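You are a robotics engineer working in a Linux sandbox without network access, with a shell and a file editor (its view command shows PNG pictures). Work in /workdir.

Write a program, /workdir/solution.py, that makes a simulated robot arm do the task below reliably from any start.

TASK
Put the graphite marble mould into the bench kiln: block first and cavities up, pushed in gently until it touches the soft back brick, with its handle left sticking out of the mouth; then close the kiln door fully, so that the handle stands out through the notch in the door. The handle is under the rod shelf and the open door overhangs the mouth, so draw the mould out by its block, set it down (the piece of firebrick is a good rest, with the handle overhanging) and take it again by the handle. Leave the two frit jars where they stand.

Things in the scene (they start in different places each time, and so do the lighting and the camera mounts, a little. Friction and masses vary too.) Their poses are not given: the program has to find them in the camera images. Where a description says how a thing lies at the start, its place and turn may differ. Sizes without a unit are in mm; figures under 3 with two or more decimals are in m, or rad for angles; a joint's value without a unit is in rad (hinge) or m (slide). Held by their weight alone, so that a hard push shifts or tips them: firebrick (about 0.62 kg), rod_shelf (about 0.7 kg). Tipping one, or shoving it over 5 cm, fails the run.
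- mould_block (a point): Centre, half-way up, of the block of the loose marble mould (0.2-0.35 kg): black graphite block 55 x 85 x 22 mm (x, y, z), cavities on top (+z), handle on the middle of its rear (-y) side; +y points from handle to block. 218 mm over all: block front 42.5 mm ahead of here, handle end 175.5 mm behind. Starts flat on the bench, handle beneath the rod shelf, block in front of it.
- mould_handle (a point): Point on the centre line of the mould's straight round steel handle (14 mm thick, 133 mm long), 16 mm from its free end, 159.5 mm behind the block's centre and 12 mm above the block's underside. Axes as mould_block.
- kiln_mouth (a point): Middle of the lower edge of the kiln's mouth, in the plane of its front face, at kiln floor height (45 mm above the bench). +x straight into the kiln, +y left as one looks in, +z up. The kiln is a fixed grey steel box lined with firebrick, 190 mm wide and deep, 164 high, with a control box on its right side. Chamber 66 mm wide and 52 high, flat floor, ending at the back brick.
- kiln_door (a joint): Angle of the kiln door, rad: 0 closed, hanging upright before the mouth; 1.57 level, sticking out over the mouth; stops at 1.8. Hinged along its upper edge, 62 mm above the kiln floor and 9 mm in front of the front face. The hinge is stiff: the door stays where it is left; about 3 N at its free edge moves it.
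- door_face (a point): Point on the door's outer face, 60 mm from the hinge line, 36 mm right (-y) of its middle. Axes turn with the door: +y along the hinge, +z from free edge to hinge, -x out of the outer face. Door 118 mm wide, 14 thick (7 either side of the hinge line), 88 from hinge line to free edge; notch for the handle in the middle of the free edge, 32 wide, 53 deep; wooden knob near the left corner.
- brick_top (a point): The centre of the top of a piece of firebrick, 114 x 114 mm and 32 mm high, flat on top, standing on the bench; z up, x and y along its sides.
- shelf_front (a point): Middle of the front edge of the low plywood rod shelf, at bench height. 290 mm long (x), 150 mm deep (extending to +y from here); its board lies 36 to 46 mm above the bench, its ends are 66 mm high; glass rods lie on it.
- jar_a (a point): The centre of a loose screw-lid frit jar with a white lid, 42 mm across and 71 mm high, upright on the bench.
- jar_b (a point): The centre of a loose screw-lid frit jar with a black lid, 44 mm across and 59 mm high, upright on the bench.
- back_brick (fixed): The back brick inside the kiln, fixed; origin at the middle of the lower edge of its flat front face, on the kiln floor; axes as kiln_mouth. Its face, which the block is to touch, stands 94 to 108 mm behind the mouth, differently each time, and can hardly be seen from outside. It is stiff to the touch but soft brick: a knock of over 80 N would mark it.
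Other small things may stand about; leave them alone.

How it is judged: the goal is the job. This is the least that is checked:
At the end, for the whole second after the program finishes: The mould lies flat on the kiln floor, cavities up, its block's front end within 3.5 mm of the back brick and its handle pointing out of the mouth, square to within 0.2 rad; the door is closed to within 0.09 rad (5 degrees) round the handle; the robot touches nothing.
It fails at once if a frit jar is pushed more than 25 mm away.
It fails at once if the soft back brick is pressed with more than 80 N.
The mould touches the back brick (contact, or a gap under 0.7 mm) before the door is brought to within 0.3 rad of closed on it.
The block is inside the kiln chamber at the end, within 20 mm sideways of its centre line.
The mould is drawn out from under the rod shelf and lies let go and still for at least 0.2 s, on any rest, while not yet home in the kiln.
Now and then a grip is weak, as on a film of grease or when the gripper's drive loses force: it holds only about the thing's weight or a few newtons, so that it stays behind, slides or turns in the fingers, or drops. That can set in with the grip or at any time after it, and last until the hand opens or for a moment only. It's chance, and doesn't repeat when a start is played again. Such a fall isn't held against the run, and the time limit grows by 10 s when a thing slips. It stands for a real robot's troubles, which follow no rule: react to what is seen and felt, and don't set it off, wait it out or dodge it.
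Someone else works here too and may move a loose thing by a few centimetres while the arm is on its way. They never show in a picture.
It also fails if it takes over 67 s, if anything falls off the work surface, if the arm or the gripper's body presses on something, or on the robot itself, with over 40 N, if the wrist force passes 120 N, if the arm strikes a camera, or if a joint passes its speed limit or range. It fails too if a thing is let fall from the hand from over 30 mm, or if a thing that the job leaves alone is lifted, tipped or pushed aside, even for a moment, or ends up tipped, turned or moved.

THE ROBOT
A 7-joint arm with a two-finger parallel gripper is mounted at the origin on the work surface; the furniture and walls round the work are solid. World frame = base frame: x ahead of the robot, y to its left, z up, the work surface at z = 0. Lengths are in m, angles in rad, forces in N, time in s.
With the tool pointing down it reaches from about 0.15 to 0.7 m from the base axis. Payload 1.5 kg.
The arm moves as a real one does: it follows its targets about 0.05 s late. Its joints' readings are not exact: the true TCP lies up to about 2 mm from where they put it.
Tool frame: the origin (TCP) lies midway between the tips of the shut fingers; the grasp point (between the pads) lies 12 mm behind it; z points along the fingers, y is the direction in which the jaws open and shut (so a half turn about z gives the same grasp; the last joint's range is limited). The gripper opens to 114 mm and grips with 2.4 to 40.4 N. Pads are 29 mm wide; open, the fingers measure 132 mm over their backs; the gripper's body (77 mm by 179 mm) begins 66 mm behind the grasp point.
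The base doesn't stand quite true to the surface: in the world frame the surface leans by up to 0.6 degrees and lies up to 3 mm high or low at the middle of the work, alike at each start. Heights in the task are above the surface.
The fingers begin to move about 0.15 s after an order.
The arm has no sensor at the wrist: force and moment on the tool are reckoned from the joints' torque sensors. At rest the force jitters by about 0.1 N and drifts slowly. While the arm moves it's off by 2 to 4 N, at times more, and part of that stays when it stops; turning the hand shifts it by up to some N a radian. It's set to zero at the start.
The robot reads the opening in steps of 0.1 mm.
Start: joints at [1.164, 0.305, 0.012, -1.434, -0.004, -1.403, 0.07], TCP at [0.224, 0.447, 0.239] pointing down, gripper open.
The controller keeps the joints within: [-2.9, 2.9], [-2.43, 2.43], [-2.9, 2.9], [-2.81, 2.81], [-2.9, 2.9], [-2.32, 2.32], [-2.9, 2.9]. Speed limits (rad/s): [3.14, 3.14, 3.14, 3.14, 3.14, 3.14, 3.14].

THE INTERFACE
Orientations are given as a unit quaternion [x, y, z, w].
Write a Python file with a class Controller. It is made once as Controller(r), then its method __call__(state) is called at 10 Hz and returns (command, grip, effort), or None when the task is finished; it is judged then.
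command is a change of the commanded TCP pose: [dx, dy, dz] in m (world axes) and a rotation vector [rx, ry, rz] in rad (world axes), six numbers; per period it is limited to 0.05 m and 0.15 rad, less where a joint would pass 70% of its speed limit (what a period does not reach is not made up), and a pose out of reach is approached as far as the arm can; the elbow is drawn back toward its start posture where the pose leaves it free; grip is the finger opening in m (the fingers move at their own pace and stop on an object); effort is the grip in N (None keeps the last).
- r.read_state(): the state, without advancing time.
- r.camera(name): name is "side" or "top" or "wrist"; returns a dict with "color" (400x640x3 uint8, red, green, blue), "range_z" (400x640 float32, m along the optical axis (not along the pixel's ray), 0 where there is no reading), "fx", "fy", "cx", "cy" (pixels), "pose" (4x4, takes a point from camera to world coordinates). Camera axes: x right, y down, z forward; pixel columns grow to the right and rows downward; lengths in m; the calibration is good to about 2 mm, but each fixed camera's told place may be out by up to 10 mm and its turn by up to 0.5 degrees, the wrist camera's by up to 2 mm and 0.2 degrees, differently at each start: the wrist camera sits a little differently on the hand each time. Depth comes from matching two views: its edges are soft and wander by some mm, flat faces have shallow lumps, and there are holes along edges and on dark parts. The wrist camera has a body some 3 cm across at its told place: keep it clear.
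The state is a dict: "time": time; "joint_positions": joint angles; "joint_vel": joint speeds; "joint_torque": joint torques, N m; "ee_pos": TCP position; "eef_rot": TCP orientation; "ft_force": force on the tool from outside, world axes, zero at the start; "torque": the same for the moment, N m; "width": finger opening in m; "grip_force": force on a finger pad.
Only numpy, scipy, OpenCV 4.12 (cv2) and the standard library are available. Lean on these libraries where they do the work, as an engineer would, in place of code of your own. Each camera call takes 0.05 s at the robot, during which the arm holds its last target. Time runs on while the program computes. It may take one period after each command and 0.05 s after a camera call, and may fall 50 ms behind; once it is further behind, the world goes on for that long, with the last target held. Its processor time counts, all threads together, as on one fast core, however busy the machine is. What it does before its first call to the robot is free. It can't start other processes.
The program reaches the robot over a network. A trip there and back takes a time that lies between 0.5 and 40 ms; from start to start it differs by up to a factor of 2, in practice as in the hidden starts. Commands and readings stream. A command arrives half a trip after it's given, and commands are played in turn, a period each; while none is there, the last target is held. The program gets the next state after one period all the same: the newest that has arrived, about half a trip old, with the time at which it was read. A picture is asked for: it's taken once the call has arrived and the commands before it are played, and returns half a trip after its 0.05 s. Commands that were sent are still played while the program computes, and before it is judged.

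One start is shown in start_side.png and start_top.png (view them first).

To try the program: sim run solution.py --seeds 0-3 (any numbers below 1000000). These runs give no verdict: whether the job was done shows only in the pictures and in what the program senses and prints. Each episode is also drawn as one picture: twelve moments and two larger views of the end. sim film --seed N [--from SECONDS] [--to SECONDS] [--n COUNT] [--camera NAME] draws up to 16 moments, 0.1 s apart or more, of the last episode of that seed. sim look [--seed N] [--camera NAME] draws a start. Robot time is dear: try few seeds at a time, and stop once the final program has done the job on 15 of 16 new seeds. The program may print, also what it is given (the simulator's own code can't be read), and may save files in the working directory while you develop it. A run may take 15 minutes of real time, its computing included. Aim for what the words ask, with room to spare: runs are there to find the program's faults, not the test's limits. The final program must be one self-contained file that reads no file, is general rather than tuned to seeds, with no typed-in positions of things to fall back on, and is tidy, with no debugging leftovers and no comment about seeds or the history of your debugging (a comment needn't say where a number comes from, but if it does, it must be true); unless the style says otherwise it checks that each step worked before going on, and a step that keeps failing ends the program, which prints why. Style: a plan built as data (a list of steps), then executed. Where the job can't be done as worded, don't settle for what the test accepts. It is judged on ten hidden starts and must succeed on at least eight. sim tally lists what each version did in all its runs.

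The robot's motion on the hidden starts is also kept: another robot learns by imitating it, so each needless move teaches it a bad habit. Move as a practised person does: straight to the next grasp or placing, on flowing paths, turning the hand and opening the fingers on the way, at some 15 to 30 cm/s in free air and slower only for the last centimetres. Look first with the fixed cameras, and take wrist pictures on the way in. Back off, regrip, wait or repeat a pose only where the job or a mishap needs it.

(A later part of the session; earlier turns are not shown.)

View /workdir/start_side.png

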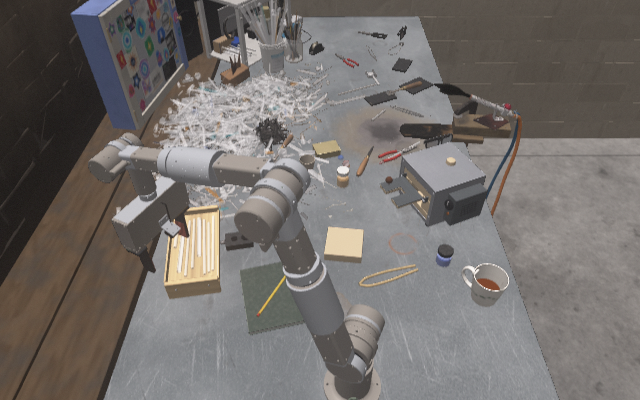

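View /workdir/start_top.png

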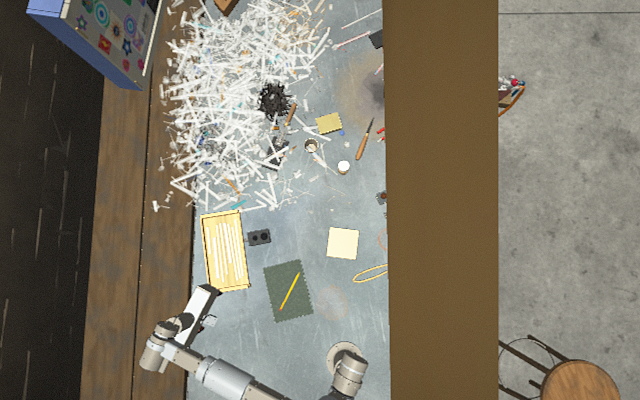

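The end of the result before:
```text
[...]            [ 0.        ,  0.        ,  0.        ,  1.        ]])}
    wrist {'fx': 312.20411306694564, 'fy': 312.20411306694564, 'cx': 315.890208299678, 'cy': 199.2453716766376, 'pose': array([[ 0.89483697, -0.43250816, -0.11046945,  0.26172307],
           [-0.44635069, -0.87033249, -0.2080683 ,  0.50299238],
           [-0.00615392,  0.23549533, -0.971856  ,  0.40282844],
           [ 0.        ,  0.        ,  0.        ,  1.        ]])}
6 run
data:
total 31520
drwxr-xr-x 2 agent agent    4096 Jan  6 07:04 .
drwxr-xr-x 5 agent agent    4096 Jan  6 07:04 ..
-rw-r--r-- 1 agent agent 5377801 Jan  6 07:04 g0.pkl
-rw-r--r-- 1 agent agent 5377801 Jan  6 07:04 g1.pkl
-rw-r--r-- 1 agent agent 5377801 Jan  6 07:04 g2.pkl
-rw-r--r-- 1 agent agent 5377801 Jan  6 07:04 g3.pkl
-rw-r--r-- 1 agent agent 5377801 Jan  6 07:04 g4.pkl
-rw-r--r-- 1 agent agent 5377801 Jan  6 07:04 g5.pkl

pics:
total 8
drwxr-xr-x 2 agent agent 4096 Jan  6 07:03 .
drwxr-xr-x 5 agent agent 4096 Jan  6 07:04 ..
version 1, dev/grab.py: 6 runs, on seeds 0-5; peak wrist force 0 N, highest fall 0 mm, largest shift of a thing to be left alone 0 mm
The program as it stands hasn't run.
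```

```bash
cd /workdir; cat > dev/v.py <<'E'
import pickle,numpy as np,cv2
def cloud(c):
    z=c['range_z'];v,u=np.mgrid[:400,:640]
    P=np.stack([(u-c['cx'])/c['fx']*z,(v-c['cy'])/c['fy']*z,z],-1)
    return P@c['pose'][:3,:3].T+c['pose'][:3,3]
def hm(c,lo=-.01,hi=.2):
    P=cloud(c);h=np.clip((P[...,2]-lo)/(hi-lo),0,1)
    im=cv2.applyColorMap((h*255).astype(np.uint8),cv2.COLORMAP_TURBO);im[c['range_z']==0]=0
    return im
E
cat > dev/a.py <<'E'
from v import *
D=[pickle.load(open(f'../data/g{i}.pkl','rb')) for i in (3,2,1,0,5,4)]
rows=[]
for d in D:
    c=d['side']; rows.append(cv2.resize(c['color'][110:330,140:540,::-1],None,fx=2,fy=2,interpolation=cv2.INTER_CUBIC))
cv2.imwrite('../pics/a.png',np.vstack([np.hstack(rows[i:i+2]) for i in (0,2,4)]))
d=D[0]
cv2.imwrite('../pics/b.png',np.vstack([np.hstack([d[n]['color'][...,::-1],hm(d[n])]) for n in('side','top','wrist')]))
rows=[]
for d in D:
    c=d['top']; rows.append(cv2.resize(c['color'][130:340,160:440,::-1],None,fx=2,fy=2,interpolation=cv2.INTER_CUBIC))
cv2.imwrite('../pics/c.png',np.vstack([np.hstack(rows[i:i+3]) for i in (0,3)]))
E
cd dev; python3 a.py; python3 -c "import matplotlib; print(matplotlib.__version__)"
```

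View /workdir/pics/a.png

View /workdir/pics/b.png

View /workdir/pics/c.png

```text
Traceback (most recent call last):
  File "<string>", line 1, in <module>
    import matplotlib; print(matplotlib.__version__)
    ^^^^^^^^^^^^^^^^^
ModuleNotFoundError: No module named 'matplotlib'
```

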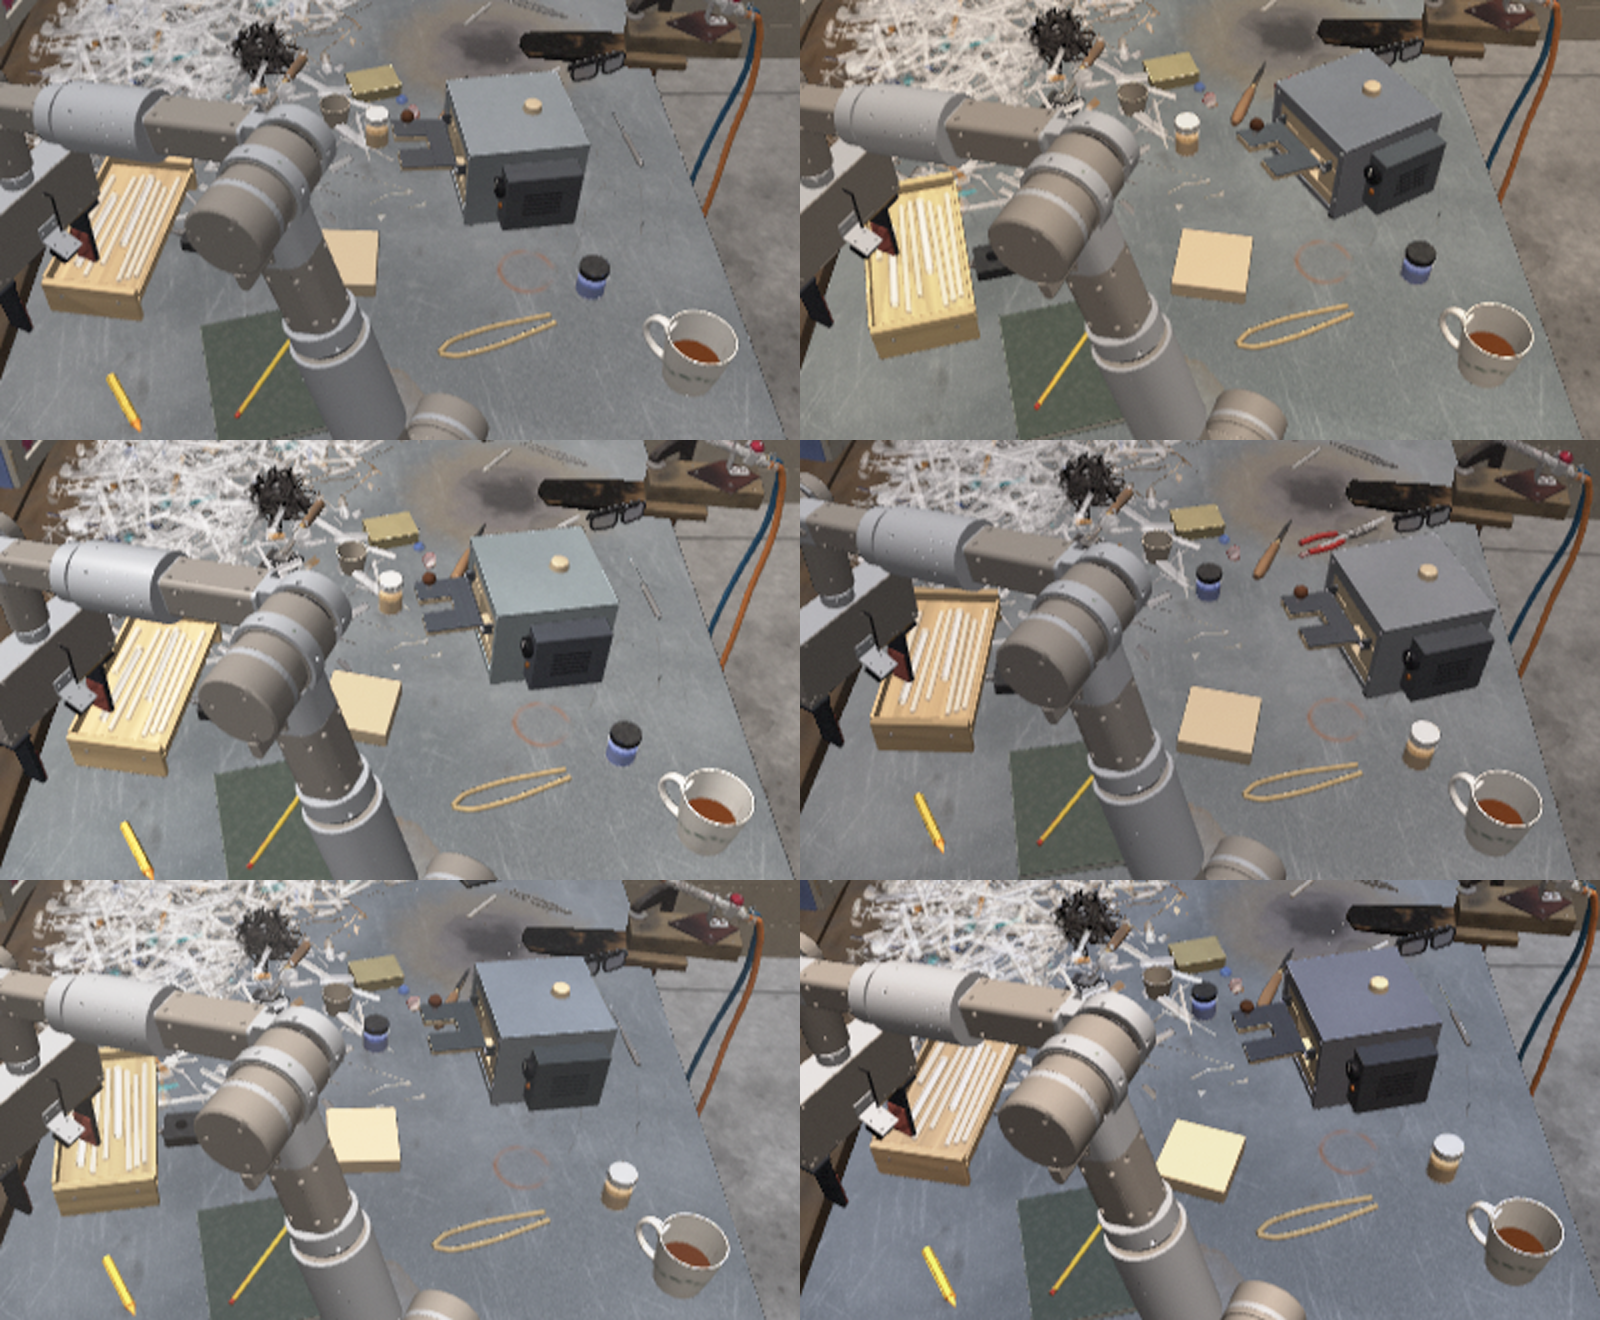

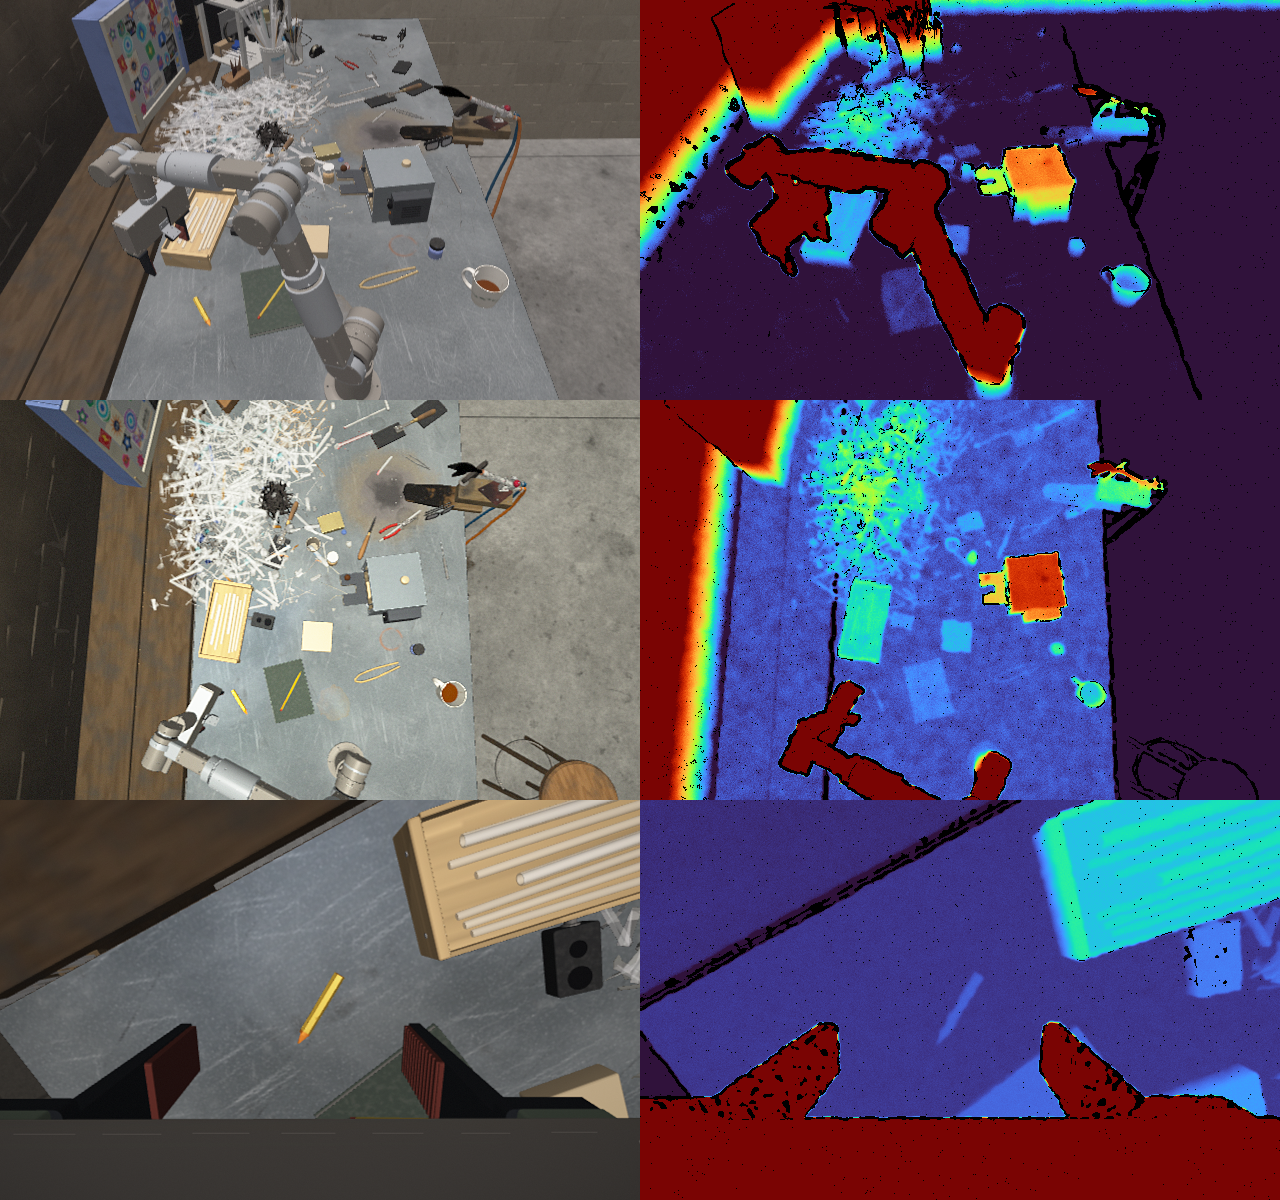

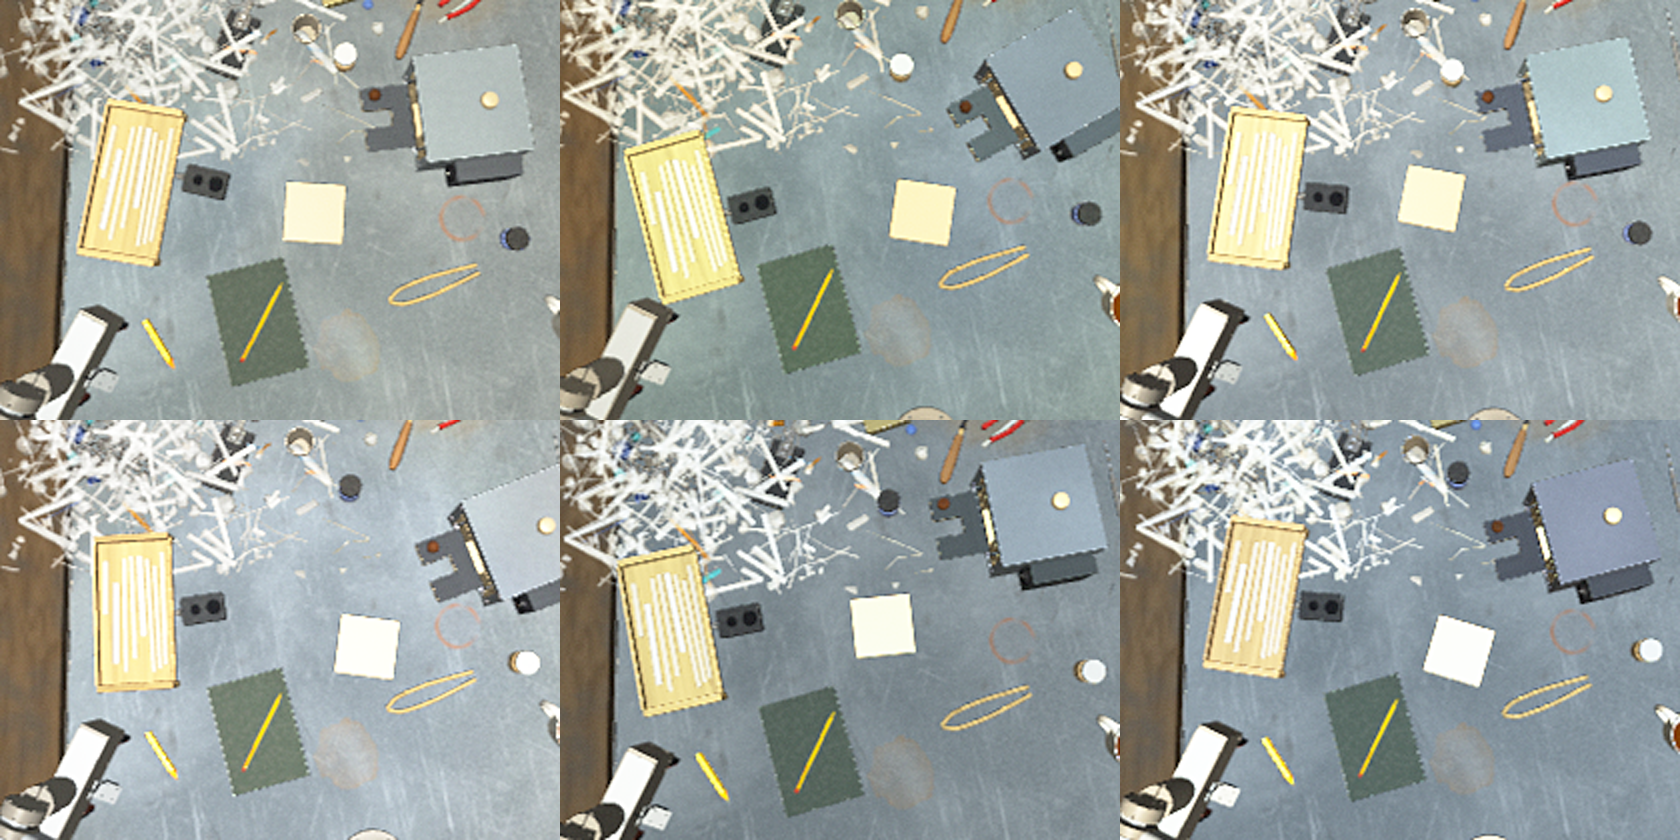

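```bash
cd /workdir; sim look --seed 6; ls pics; time sim look --seed 7 --camera top; ls pics
```

```text
picture: /workdir/pics/look_1.png
a.png
b.png
c.png
look_1.png
picture: /workdir/pics/look_2.png
a.png
b.png
c.png
look_1.png
look_2.png

real	0m2.091s
user	0m0.028s
sys	0m0.004s
```

```bash
cd /workdir; for s in $(seq 8 31); do sim look --seed $s --camera top; done >/dev/null;  for s in $(seq 8 31); do sim look --seed $s --camera side; done >/dev/null; python3 - <<'E'
import cv2,numpy as np
print(cv2.imread('pics/look_1.png').shape,cv2.imread('pics/look_3.png').shape)
for k,o in (('t',3),('s',27)):
    I=[cv2.resize(cv2.imread(f'pics/look_{o+i}.png'),(480,300),interpolation=cv2.INTER_AREA) for i in range(24)]
    cv2.imwrite(f'pics/{k}.png',np.vstack([np.hstack(I[i:i+4]) for i in range(0,24,4)]))
E
```

View /workdir/pics/t.png

View /workdir/pics/s.png

```text
(400, 640, 3) (400, 640, 3)
```

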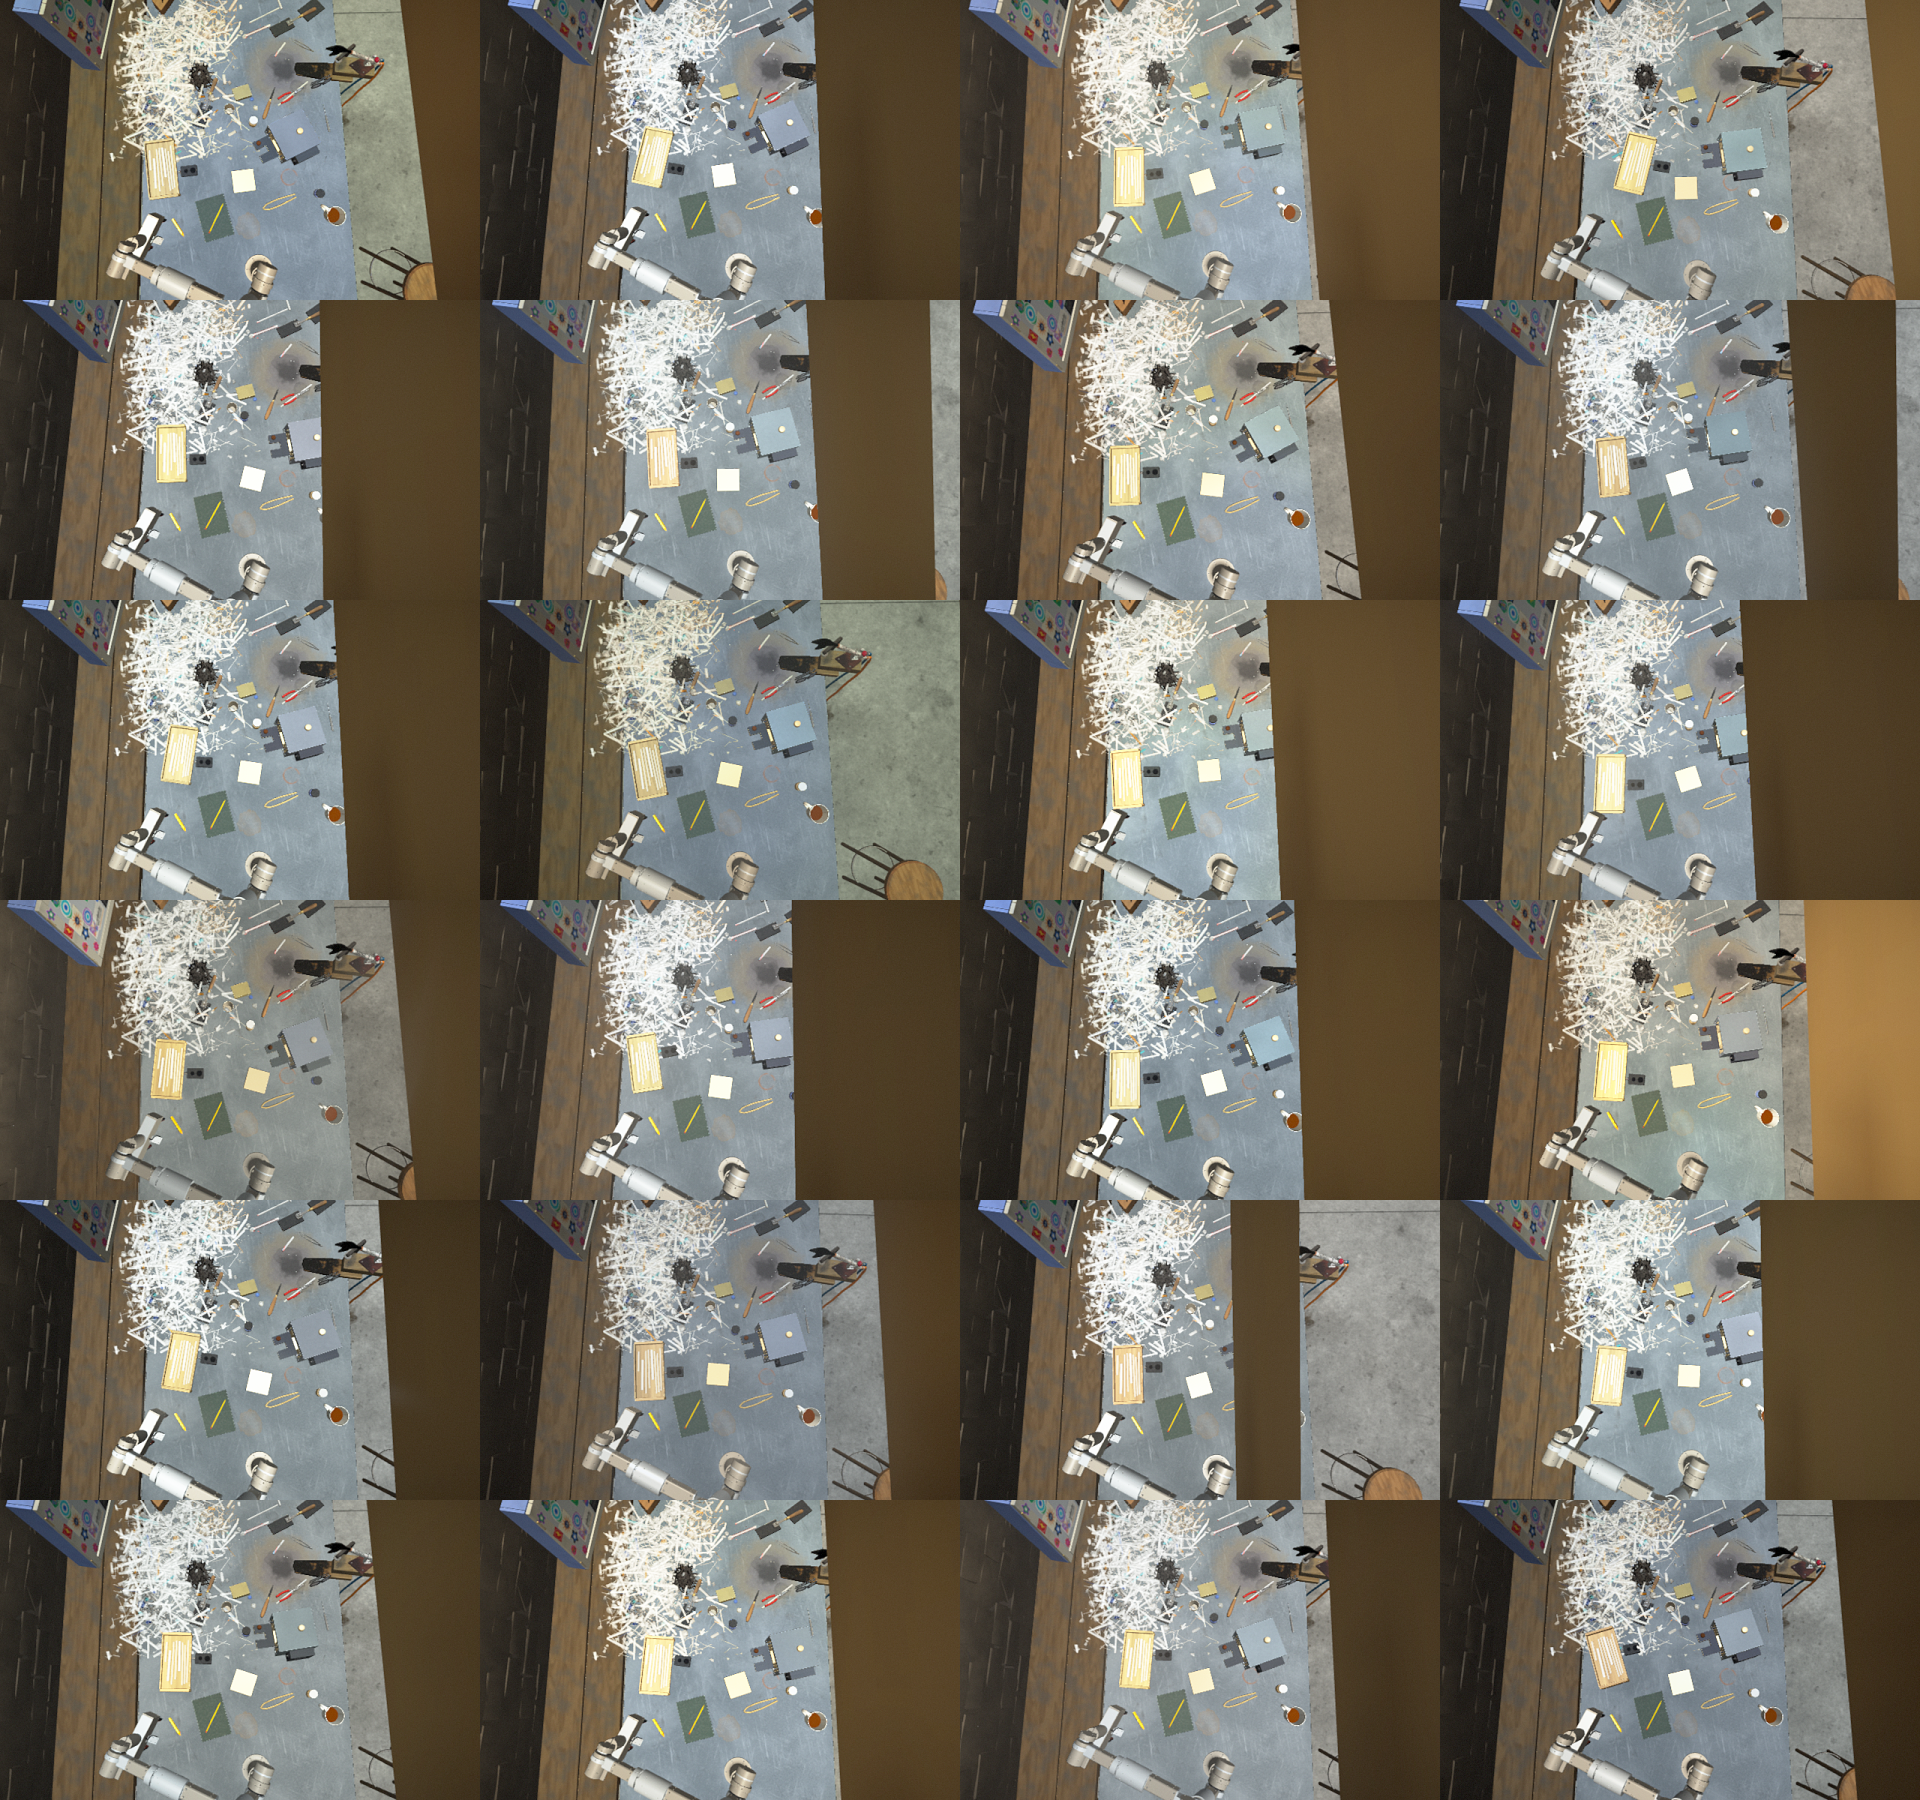

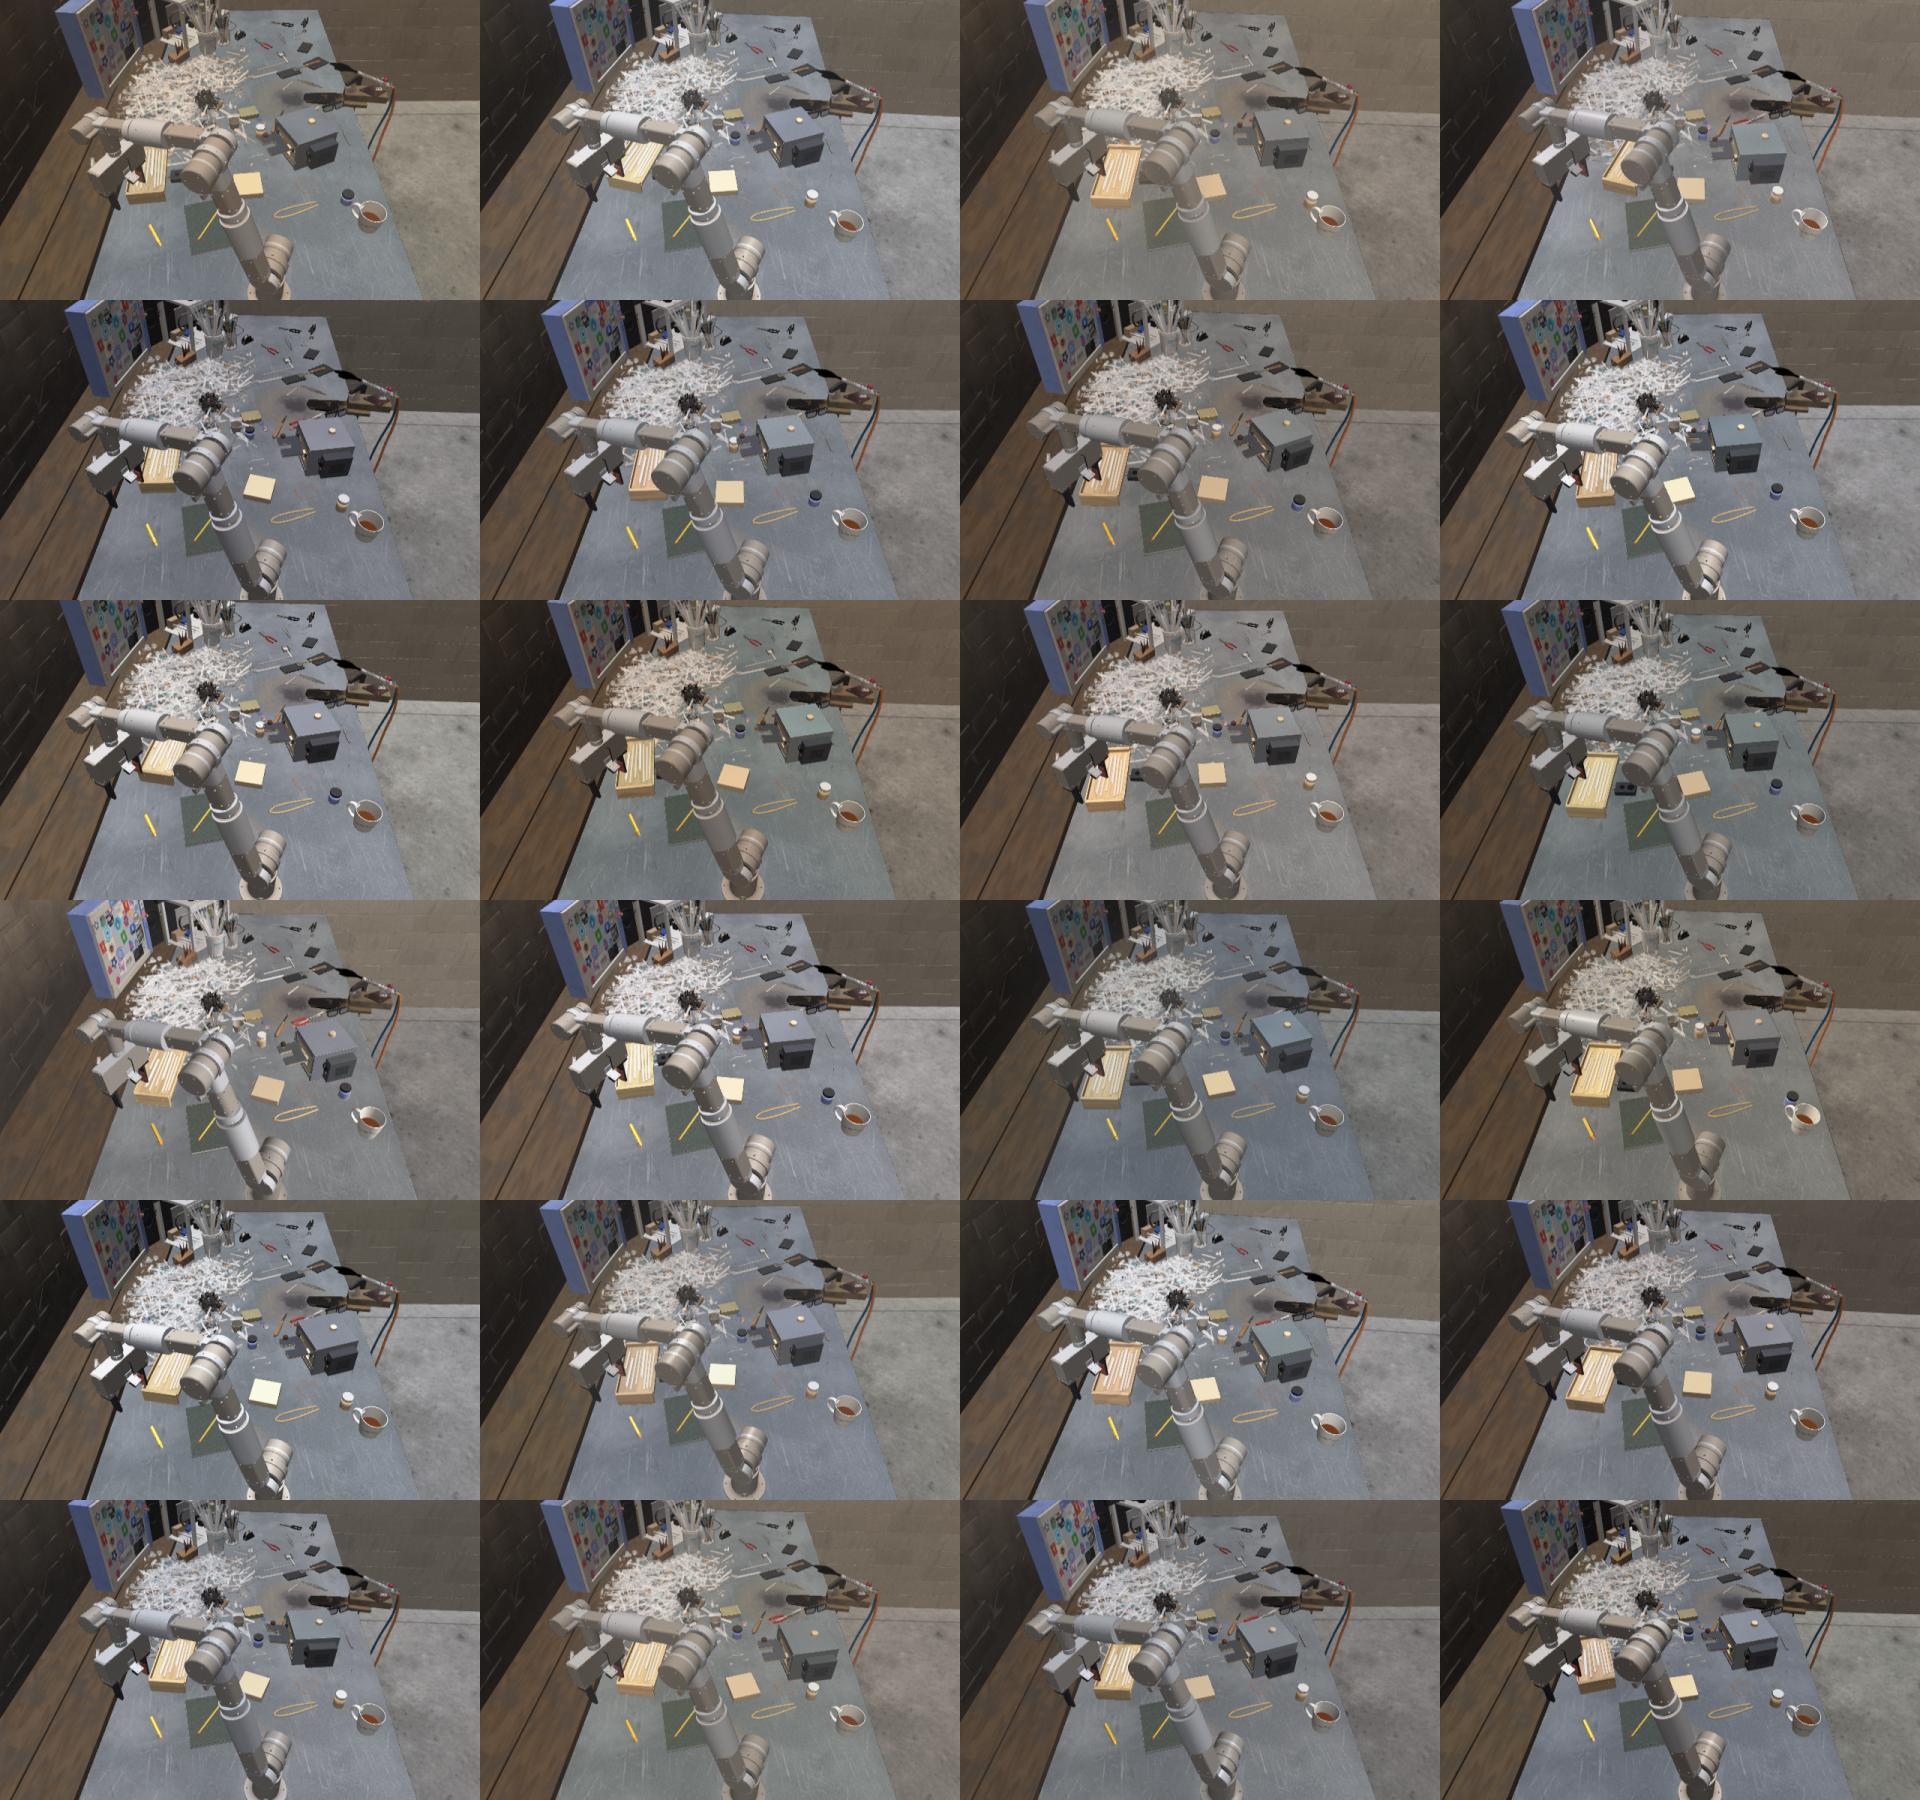

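```bash
cd /workdir/dev; cat > b.py <<'E'
from v import *
from scipy.spatial.transform import Rotation as R
D=[pickle.load(open(f'../data/g{i}.pkl','rb')) for i in (3,2,1,0,5,4)]
def plane(c):
    P=cloud(c)[::3,::3].reshape(-1,3);ok=(c['range_z'][::3,::3].ravel()>0)&(P[:,0]>.05)&(P[:,0]<.7)&(abs(P[:,1])<.45)&(abs(P[:,2])<.05)
    P=P[ok];A=np.c_[P[:,:2],np.ones(len(P))];w=np.array([0,0,np.median(P[:,2])])
    for t in (.012,.008,.005,.004):
        m=abs(P[:,2]-A@w)<t;w=np.linalg.lstsq(A[m],P[m,2],rcond=None)[0]
    return w,np.std((P[:,2]-A@w)[m])
rows=[]
for d in D:
    st=d['state'];T=np.eye(4);T[:3,:3]=R.from_quat(st['eef_rot']).as_matrix();T[:3,3]=st['ee_pos']
    print((np.linalg.inv(T)@d['wrist']['pose']).round(4)[:3].tolist())
    row=[]
    for n in('side','top','wrist'):
        c=d[n];w,s=plane(c);print(n,w.round(4),round(s,4),'z at mid',round(w@[.45,.1,1],4))
        P=cloud(c);h=P[...,2]-P[...,:2]@w[:2]-w[2]
        def im(lo,hi):
            i=cv2.applyColorMap((np.clip((h-lo)/(hi-lo),0,1)*255).astype(np.uint8),cv2.COLORMAP_TURBO);i[c['range_z']==0]=0;return i
        if n=='top': row.append(cv2.resize(im(-.01,.07)[160:280,190:370],None,fx=4,fy=4,interpolation=0))
        if n=='side': row.append(cv2.resize(im(.06,.19)[125:245,310:510],None,fx=4,fy=4,interpolation=0))
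    rows.append(np.hstack(row))
cv2.imwrite('../pics/a.png',np.vstack(rows[:3]))
E
python3 b.py
```

View /workdir/pics/a.png

```text
[[-0.0001, -0.972, -0.2352, 0.0668], [1.0, -0.0, -0.0005, 0.0102], [0.0004, -0.2352, 0.972, -0.1647]]
side [-0.0036  0.0039 -0.0142] 0.0021 z at mid -0.0154
top [0.003  0.0012 0.0085] 0.0021 z at mid 0.0099
wrist [-0.0009 -0.0018  0.0016] 0.0009 z at mid 0.001
[[-0.0003, -0.972, -0.2352, 0.0668], [1.0, -0.0002, -0.0005, 0.0103], [0.0005, -0.2352, 0.972, -0.1647]]
side [ 0.0013 -0.0008 -0.0081] 0.0021 z at mid -0.0076
top [ 0.0037  0.0063 -0.0009] 0.0021 z at mid 0.0014
wrist [ 0.0008 -0.0025  0.001 ] 0.0009 z at mid 0.0011
[[-0.0002, -0.972, -0.2352, 0.0668], [1.0, -0.0, -0.0005, 0.0102], [0.0004, -0.2352, 0.972, -0.1647]]
side [0.0108 0.0053 0.0008] 0.002 z at mid 0.0062
top [0.0068 0.0028 0.006 ] 0.0021 z at mid 0.0094
wrist [ 0.0027 -0.0034  0.0006] 0.0009 z at mid 0.0014
[[-0.0002, -0.972, -0.2352, 0.0668], [1.0, -0.0001, -0.0005, 0.0103], [0.0005, -0.2352, 0.972, -0.1647]]
side [ 0.0075 -0.0076  0.0041] 0.0021 z at mid 0.0067
top [ 0.0024 -0.005   0.0009] 0.0022 z at mid 0.0015
wrist [-0.     -0.0022  0.0011] 0.0009 z at mid 0.0009
[[-0.0003, -0.972, -0.2352, 0.0668], [1.0, -0.0002, -0.0005, 0.0103], [0.0005, -0.2352, 0.972, -0.1647]]
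side [-0.0001  0.0037 -0.0031] 0.0021 z at mid -0.0028
top [ 0.0013  0.0023 -0.0096] 0.0021 z at mid -0.0088
wrist [ 0.0007 -0.0027 -0.0012] 0.0009 z at mid -0.0011
[[-0.0002, -0.972, -0.2352, 0.0668], [1.0, -0.0001, -0.0005, 0.0103], [0.0005, -0.2352, 0.972, -0.1647]]
side [0.0044 0.0041 0.0015] 0.0021 z at mid 0.0039
top [ 0.0034  0.0004 -0.0042] 0.0021 z at mid -0.0026
wrist [ 0.0019 -0.0023 -0.001 ] 0.0009 z at mid -0.0004
```

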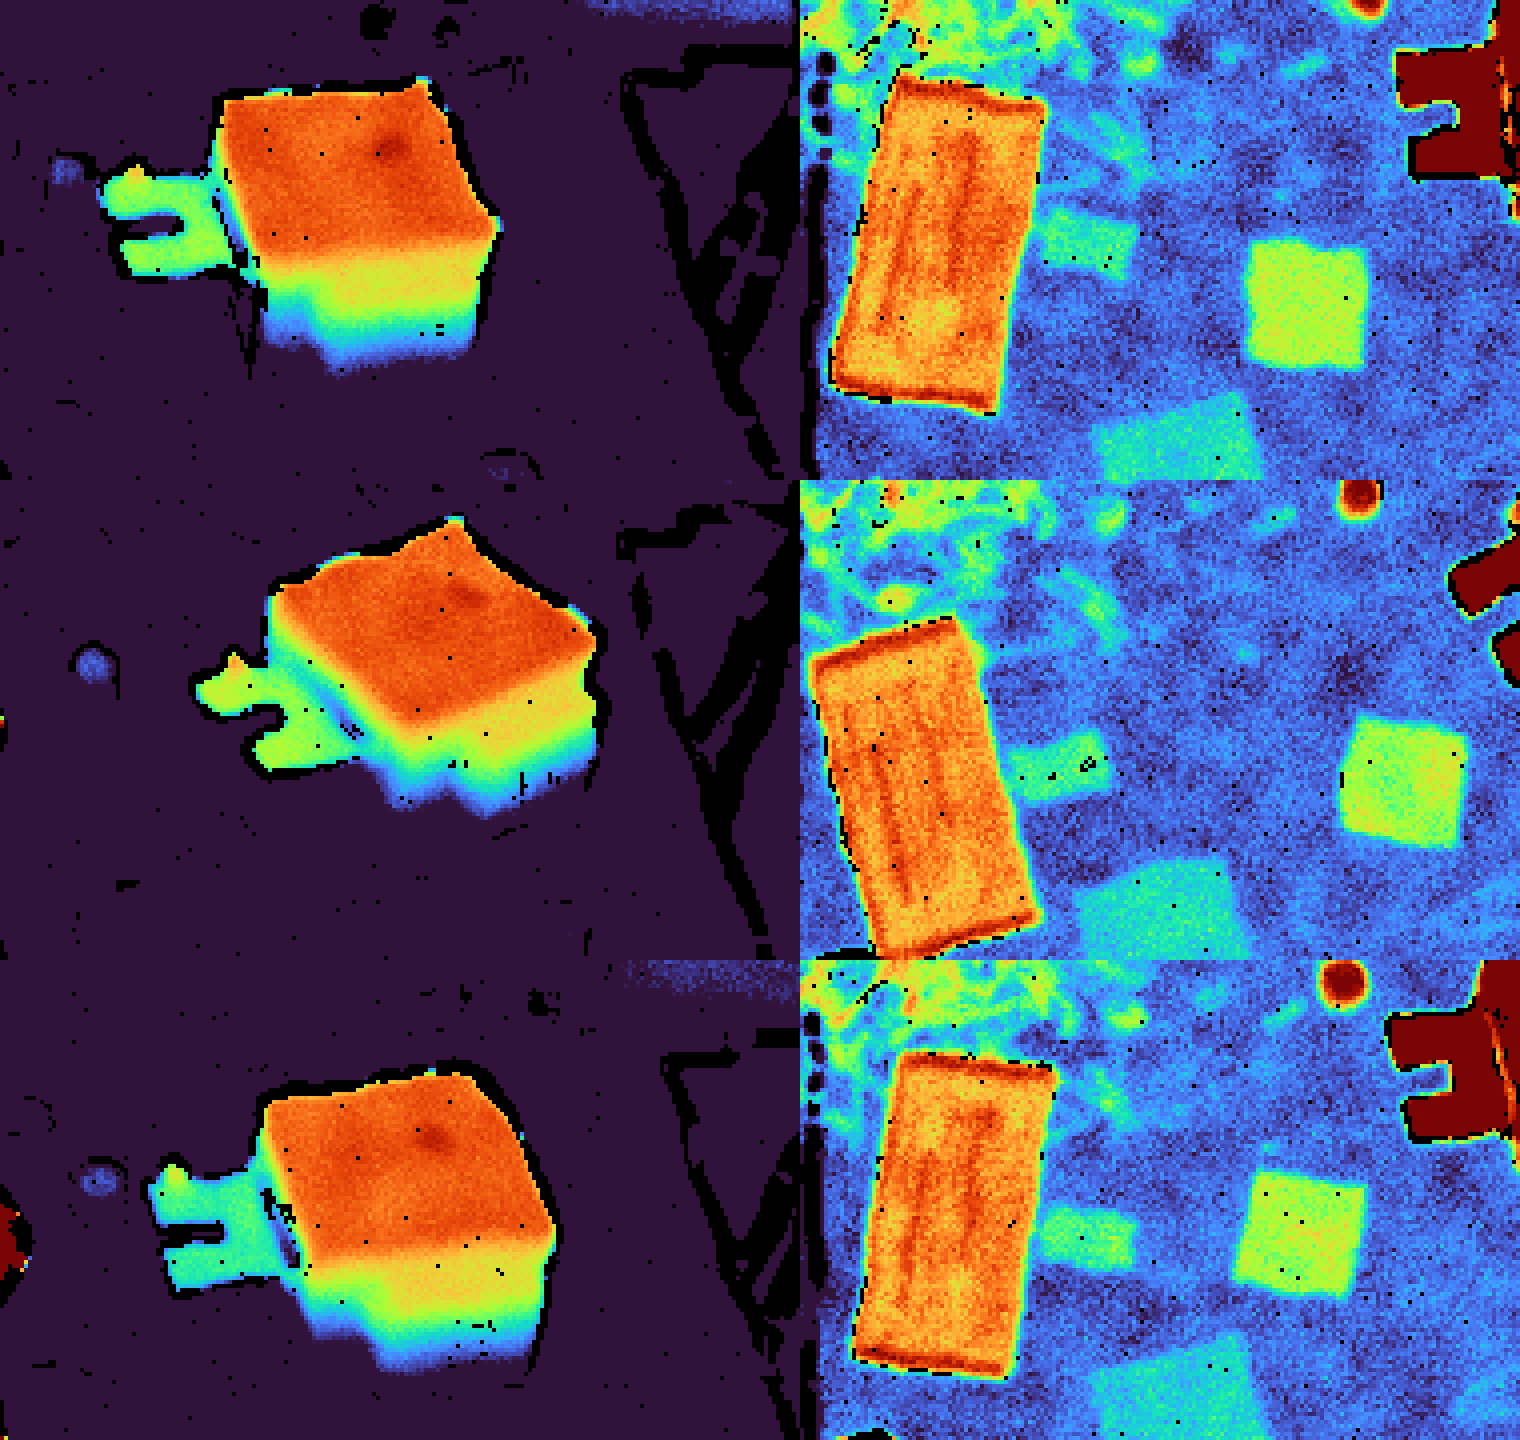

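```bash
cd /workdir/dev; cat > c.py <<'E'
from v import *
exec(open('b.py').read().split('rows=[]')[0])
for d in D:
    out=[]
    for n,lo,hi,dark in(('top',.012,.032,1),('top',.022,.042,0),('top',.155,.175,0),('side',.155,.175,0),('side',.07,.14,0),('top',.04,.075,0)):
        c=d[n];w,s=plane(c);P=cloud(c);h=P[...,2]-P[...,:2]@w[:2]-w[2]
        m=(h>lo)&(h<hi)&(c['range_z']>0)&(np.hypot(P[...,0],P[...,1])<.8)
        if dark: m&=c['color'].max(2)<100
        m=cv2.morphologyEx(m.astype(np.uint8),cv2.MORPH_CLOSE,np.ones((3,3)));m=cv2.morphologyEx(m,cv2.MORPH_OPEN,np.ones((5,5)))
        k,L=cv2.connectedComponents(m)
        for i in range(1,k):
            q=P[(L==i)&(h>lo)&(h<hi)&(c['range_z']>0)]
            if len(q)>100:
                r=cv2.minAreaRect((q[:,:2]*1000).astype(np.float32));print(n,lo,np.round(r[0]),np.round(r[1]),round(r[2],1),len(q),np.median(h[L==i]).round(4))
    print()
E
python3 c.py
```

```text
top 0.012 [533. 326.] [79. 50.] 79.7 238 0.0187
top 0.022 [475. 114.] [112. 120.] 90.0 812 0.031
top 0.022 [ 262. -385.] [58. 59.] 89.0 189 0.0383
top 0.155 [ 658. -168.] [188. 184.] 4.6 2512 0.164
side 0.155 [ 658. -164.] [205. 186.] 6.8 2118 0.165
side 0.07 [661. -26.] [153. 108.] 10.8 648 0.117
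side 0.07 [ 542. -178.] [ 54. 168.] 2.3 1087 0.1181
side 0.07 [ 293. -403.] [80. 39.] 55.4 182 0.0794
side 0.07 [-38.  -2.] [36. 78.] 15.6 254 0.089
top 0.04 [531. 466.] [161. 301.] 80.9 2790 0.0495
top 0.04 [ 426. -268.] [45. 38.] 90.0 111 0.0578
top 0.04 [ 257. -382.] [109.  87.] 89.6 337 0.056

top 0.012 [455. 339.] [49. 82.] 11.9 249 0.0203
top 0.022 [435.  12.] [114. 111.] 81.0 776 0.0296
top 0.022 [ 251. -378.] [50. 60.] 89.0 179 0.0381
top 0.155 [ 657. -227.] [189. 187.] 29.4 2466 0.1637
side 0.155 [ 673. -249.] [200. 199.] 29.9 2069 0.1656
side 0.07 [ 597. -212.] [309. 195.] 66.3 1812 0.1181
side 0.07 [-45.  -6.] [47. 23.] 89.3 124 0.0858
top 0.04 [439. 472.] [312. 154.] 14.2 3153 0.0494
top 0.04 [ 426. -302.] [40. 38.] 89.6 103 0.0577
top 0.04 [ 252. -375.] [106.  94.] 83.0 331 0.0526

top 0.012 [491. 319.] [81. 51.] 84.4 256 0.0215
top 0.022 [487. 111.] [113. 112.] 76.5 757 0.0304
top 0.022 [ 261. -386.] [51. 60.] 88.4 189 0.0377
top 0.155 [ 648. -179.] [194. 189.] 8.9 2536 0.1644
side 0.155 [ 651. -170.] [209. 195.] 10.0 2320 0.1645
side 0.07 [600. -98.] [346. 175.] 53.6 1913 0.1097
side 0.07 [ 309. -393.] [64. 34.] 61.6 153 0.0776
side 0.07 [ 238. -352.] [57. 23.] 59.3 119 0.0789
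top 0.04 [735.  64.] [40. 43.] 88.0 103 0.0666
top 0.04 [519. 450.] [155. 309.] 81.2 2836 0.0492
top 0.04 [ 409. -284.] [41. 39.] 88.9 107 0.0574
top 0.04 [ 258. -412.] [67. 95.] 70.9 210 0.06

top 0.012 [499. 321.] [52. 78.] 10.7 230 0.0209
top 0.022 [424.  -4.] [113. 115.] 86.4 780 0.031
top 0.022 [ 254. -400.] [51. 65.] 87.3 183 0.0381
top 0.155 [ 618. -293.] [192. 194.] 19.6 2531 0.1656
side 0.155 [ 617. -287.] [201. 187.] 18.6 2266 0.1641
side 0.07 [ 557. -235.] [322. 197.] 57.9 2155 0.1164
side 0.07 [ 294. -403.] [85. 40.] 62.5 195 0.0796
side 0.07 [-41.   5.] [50. 21.] 80.6 136 0.0856
top 0.04 [495. 449.] [308. 159.] 5.6 2874 0.049
top 0.04 [ 269. -395.] [98. 73.] 73.4 224 0.0546

top 0.012 [508. 364.] [50. 81.] 5.5 230 0.0226
top 0.022 [491.  81.] [108. 115.] 1.7 803 0.0313
top 0.022 [506. 379.] [70. 43.] 89.5 122 0.0239
top 0.022 [ 245. -385.] [53. 63.] 86.8 179 0.0392
top 0.155 [ 685. -212.] [189. 188.] 6.5 2390 0.1647
side 0.155 [ 685. -217.] [193. 186.] 9.2 1902 0.1651
side 0.07 [692. -81.] [156. 104.] 9.0 696 0.1093
side 0.07 [ 581. -219.] [192.  70.] 81.4 1055 0.1149
side 0.07 [ 289. -408.] [86. 42.] 48.8 201 0.0798
side 0.07 [-41.  -0.] [22. 42.] 21.9 118 0.0825
top 0.04 [493. 491.] [302. 158.] 10.8 2800 0.0498
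top 0.04 [ 245. -384.] [112.  89.] 84.6 353 0.0515

top 0.012 [518. 325.] [81. 49.] 88.6 232 0.0204
top 0.022 [425.  57.] [117. 117.] 78.5 795 0.0326
top 0.022 [ 255. -387.] [59. 57.] 87.6 188 0.0383
top 0.155 [ 651. -198.] [194. 188.] 14.5 2500 0.1643
side 0.155 [ 649. -193.] [201. 192.] 15.1 2291 0.1656
side 0.07 [ 591. -135.] [329. 187.] 55.0 1933 0.1104
side 0.07 [ 301. -379.] [72. 31.] 89.6 159 0.0814
side 0.07 [-48.   7.] [41. 22.] 82.1 126 0.0854
top 0.04 [543. 451.] [156. 306.] 80.0 2660 0.0491
top 0.04 [ 418. -317.] [47. 39.] 83.0 107 0.0658
top 0.04 [ 246. -388.] [ 75. 101.] 14.5 235 0.0555
```

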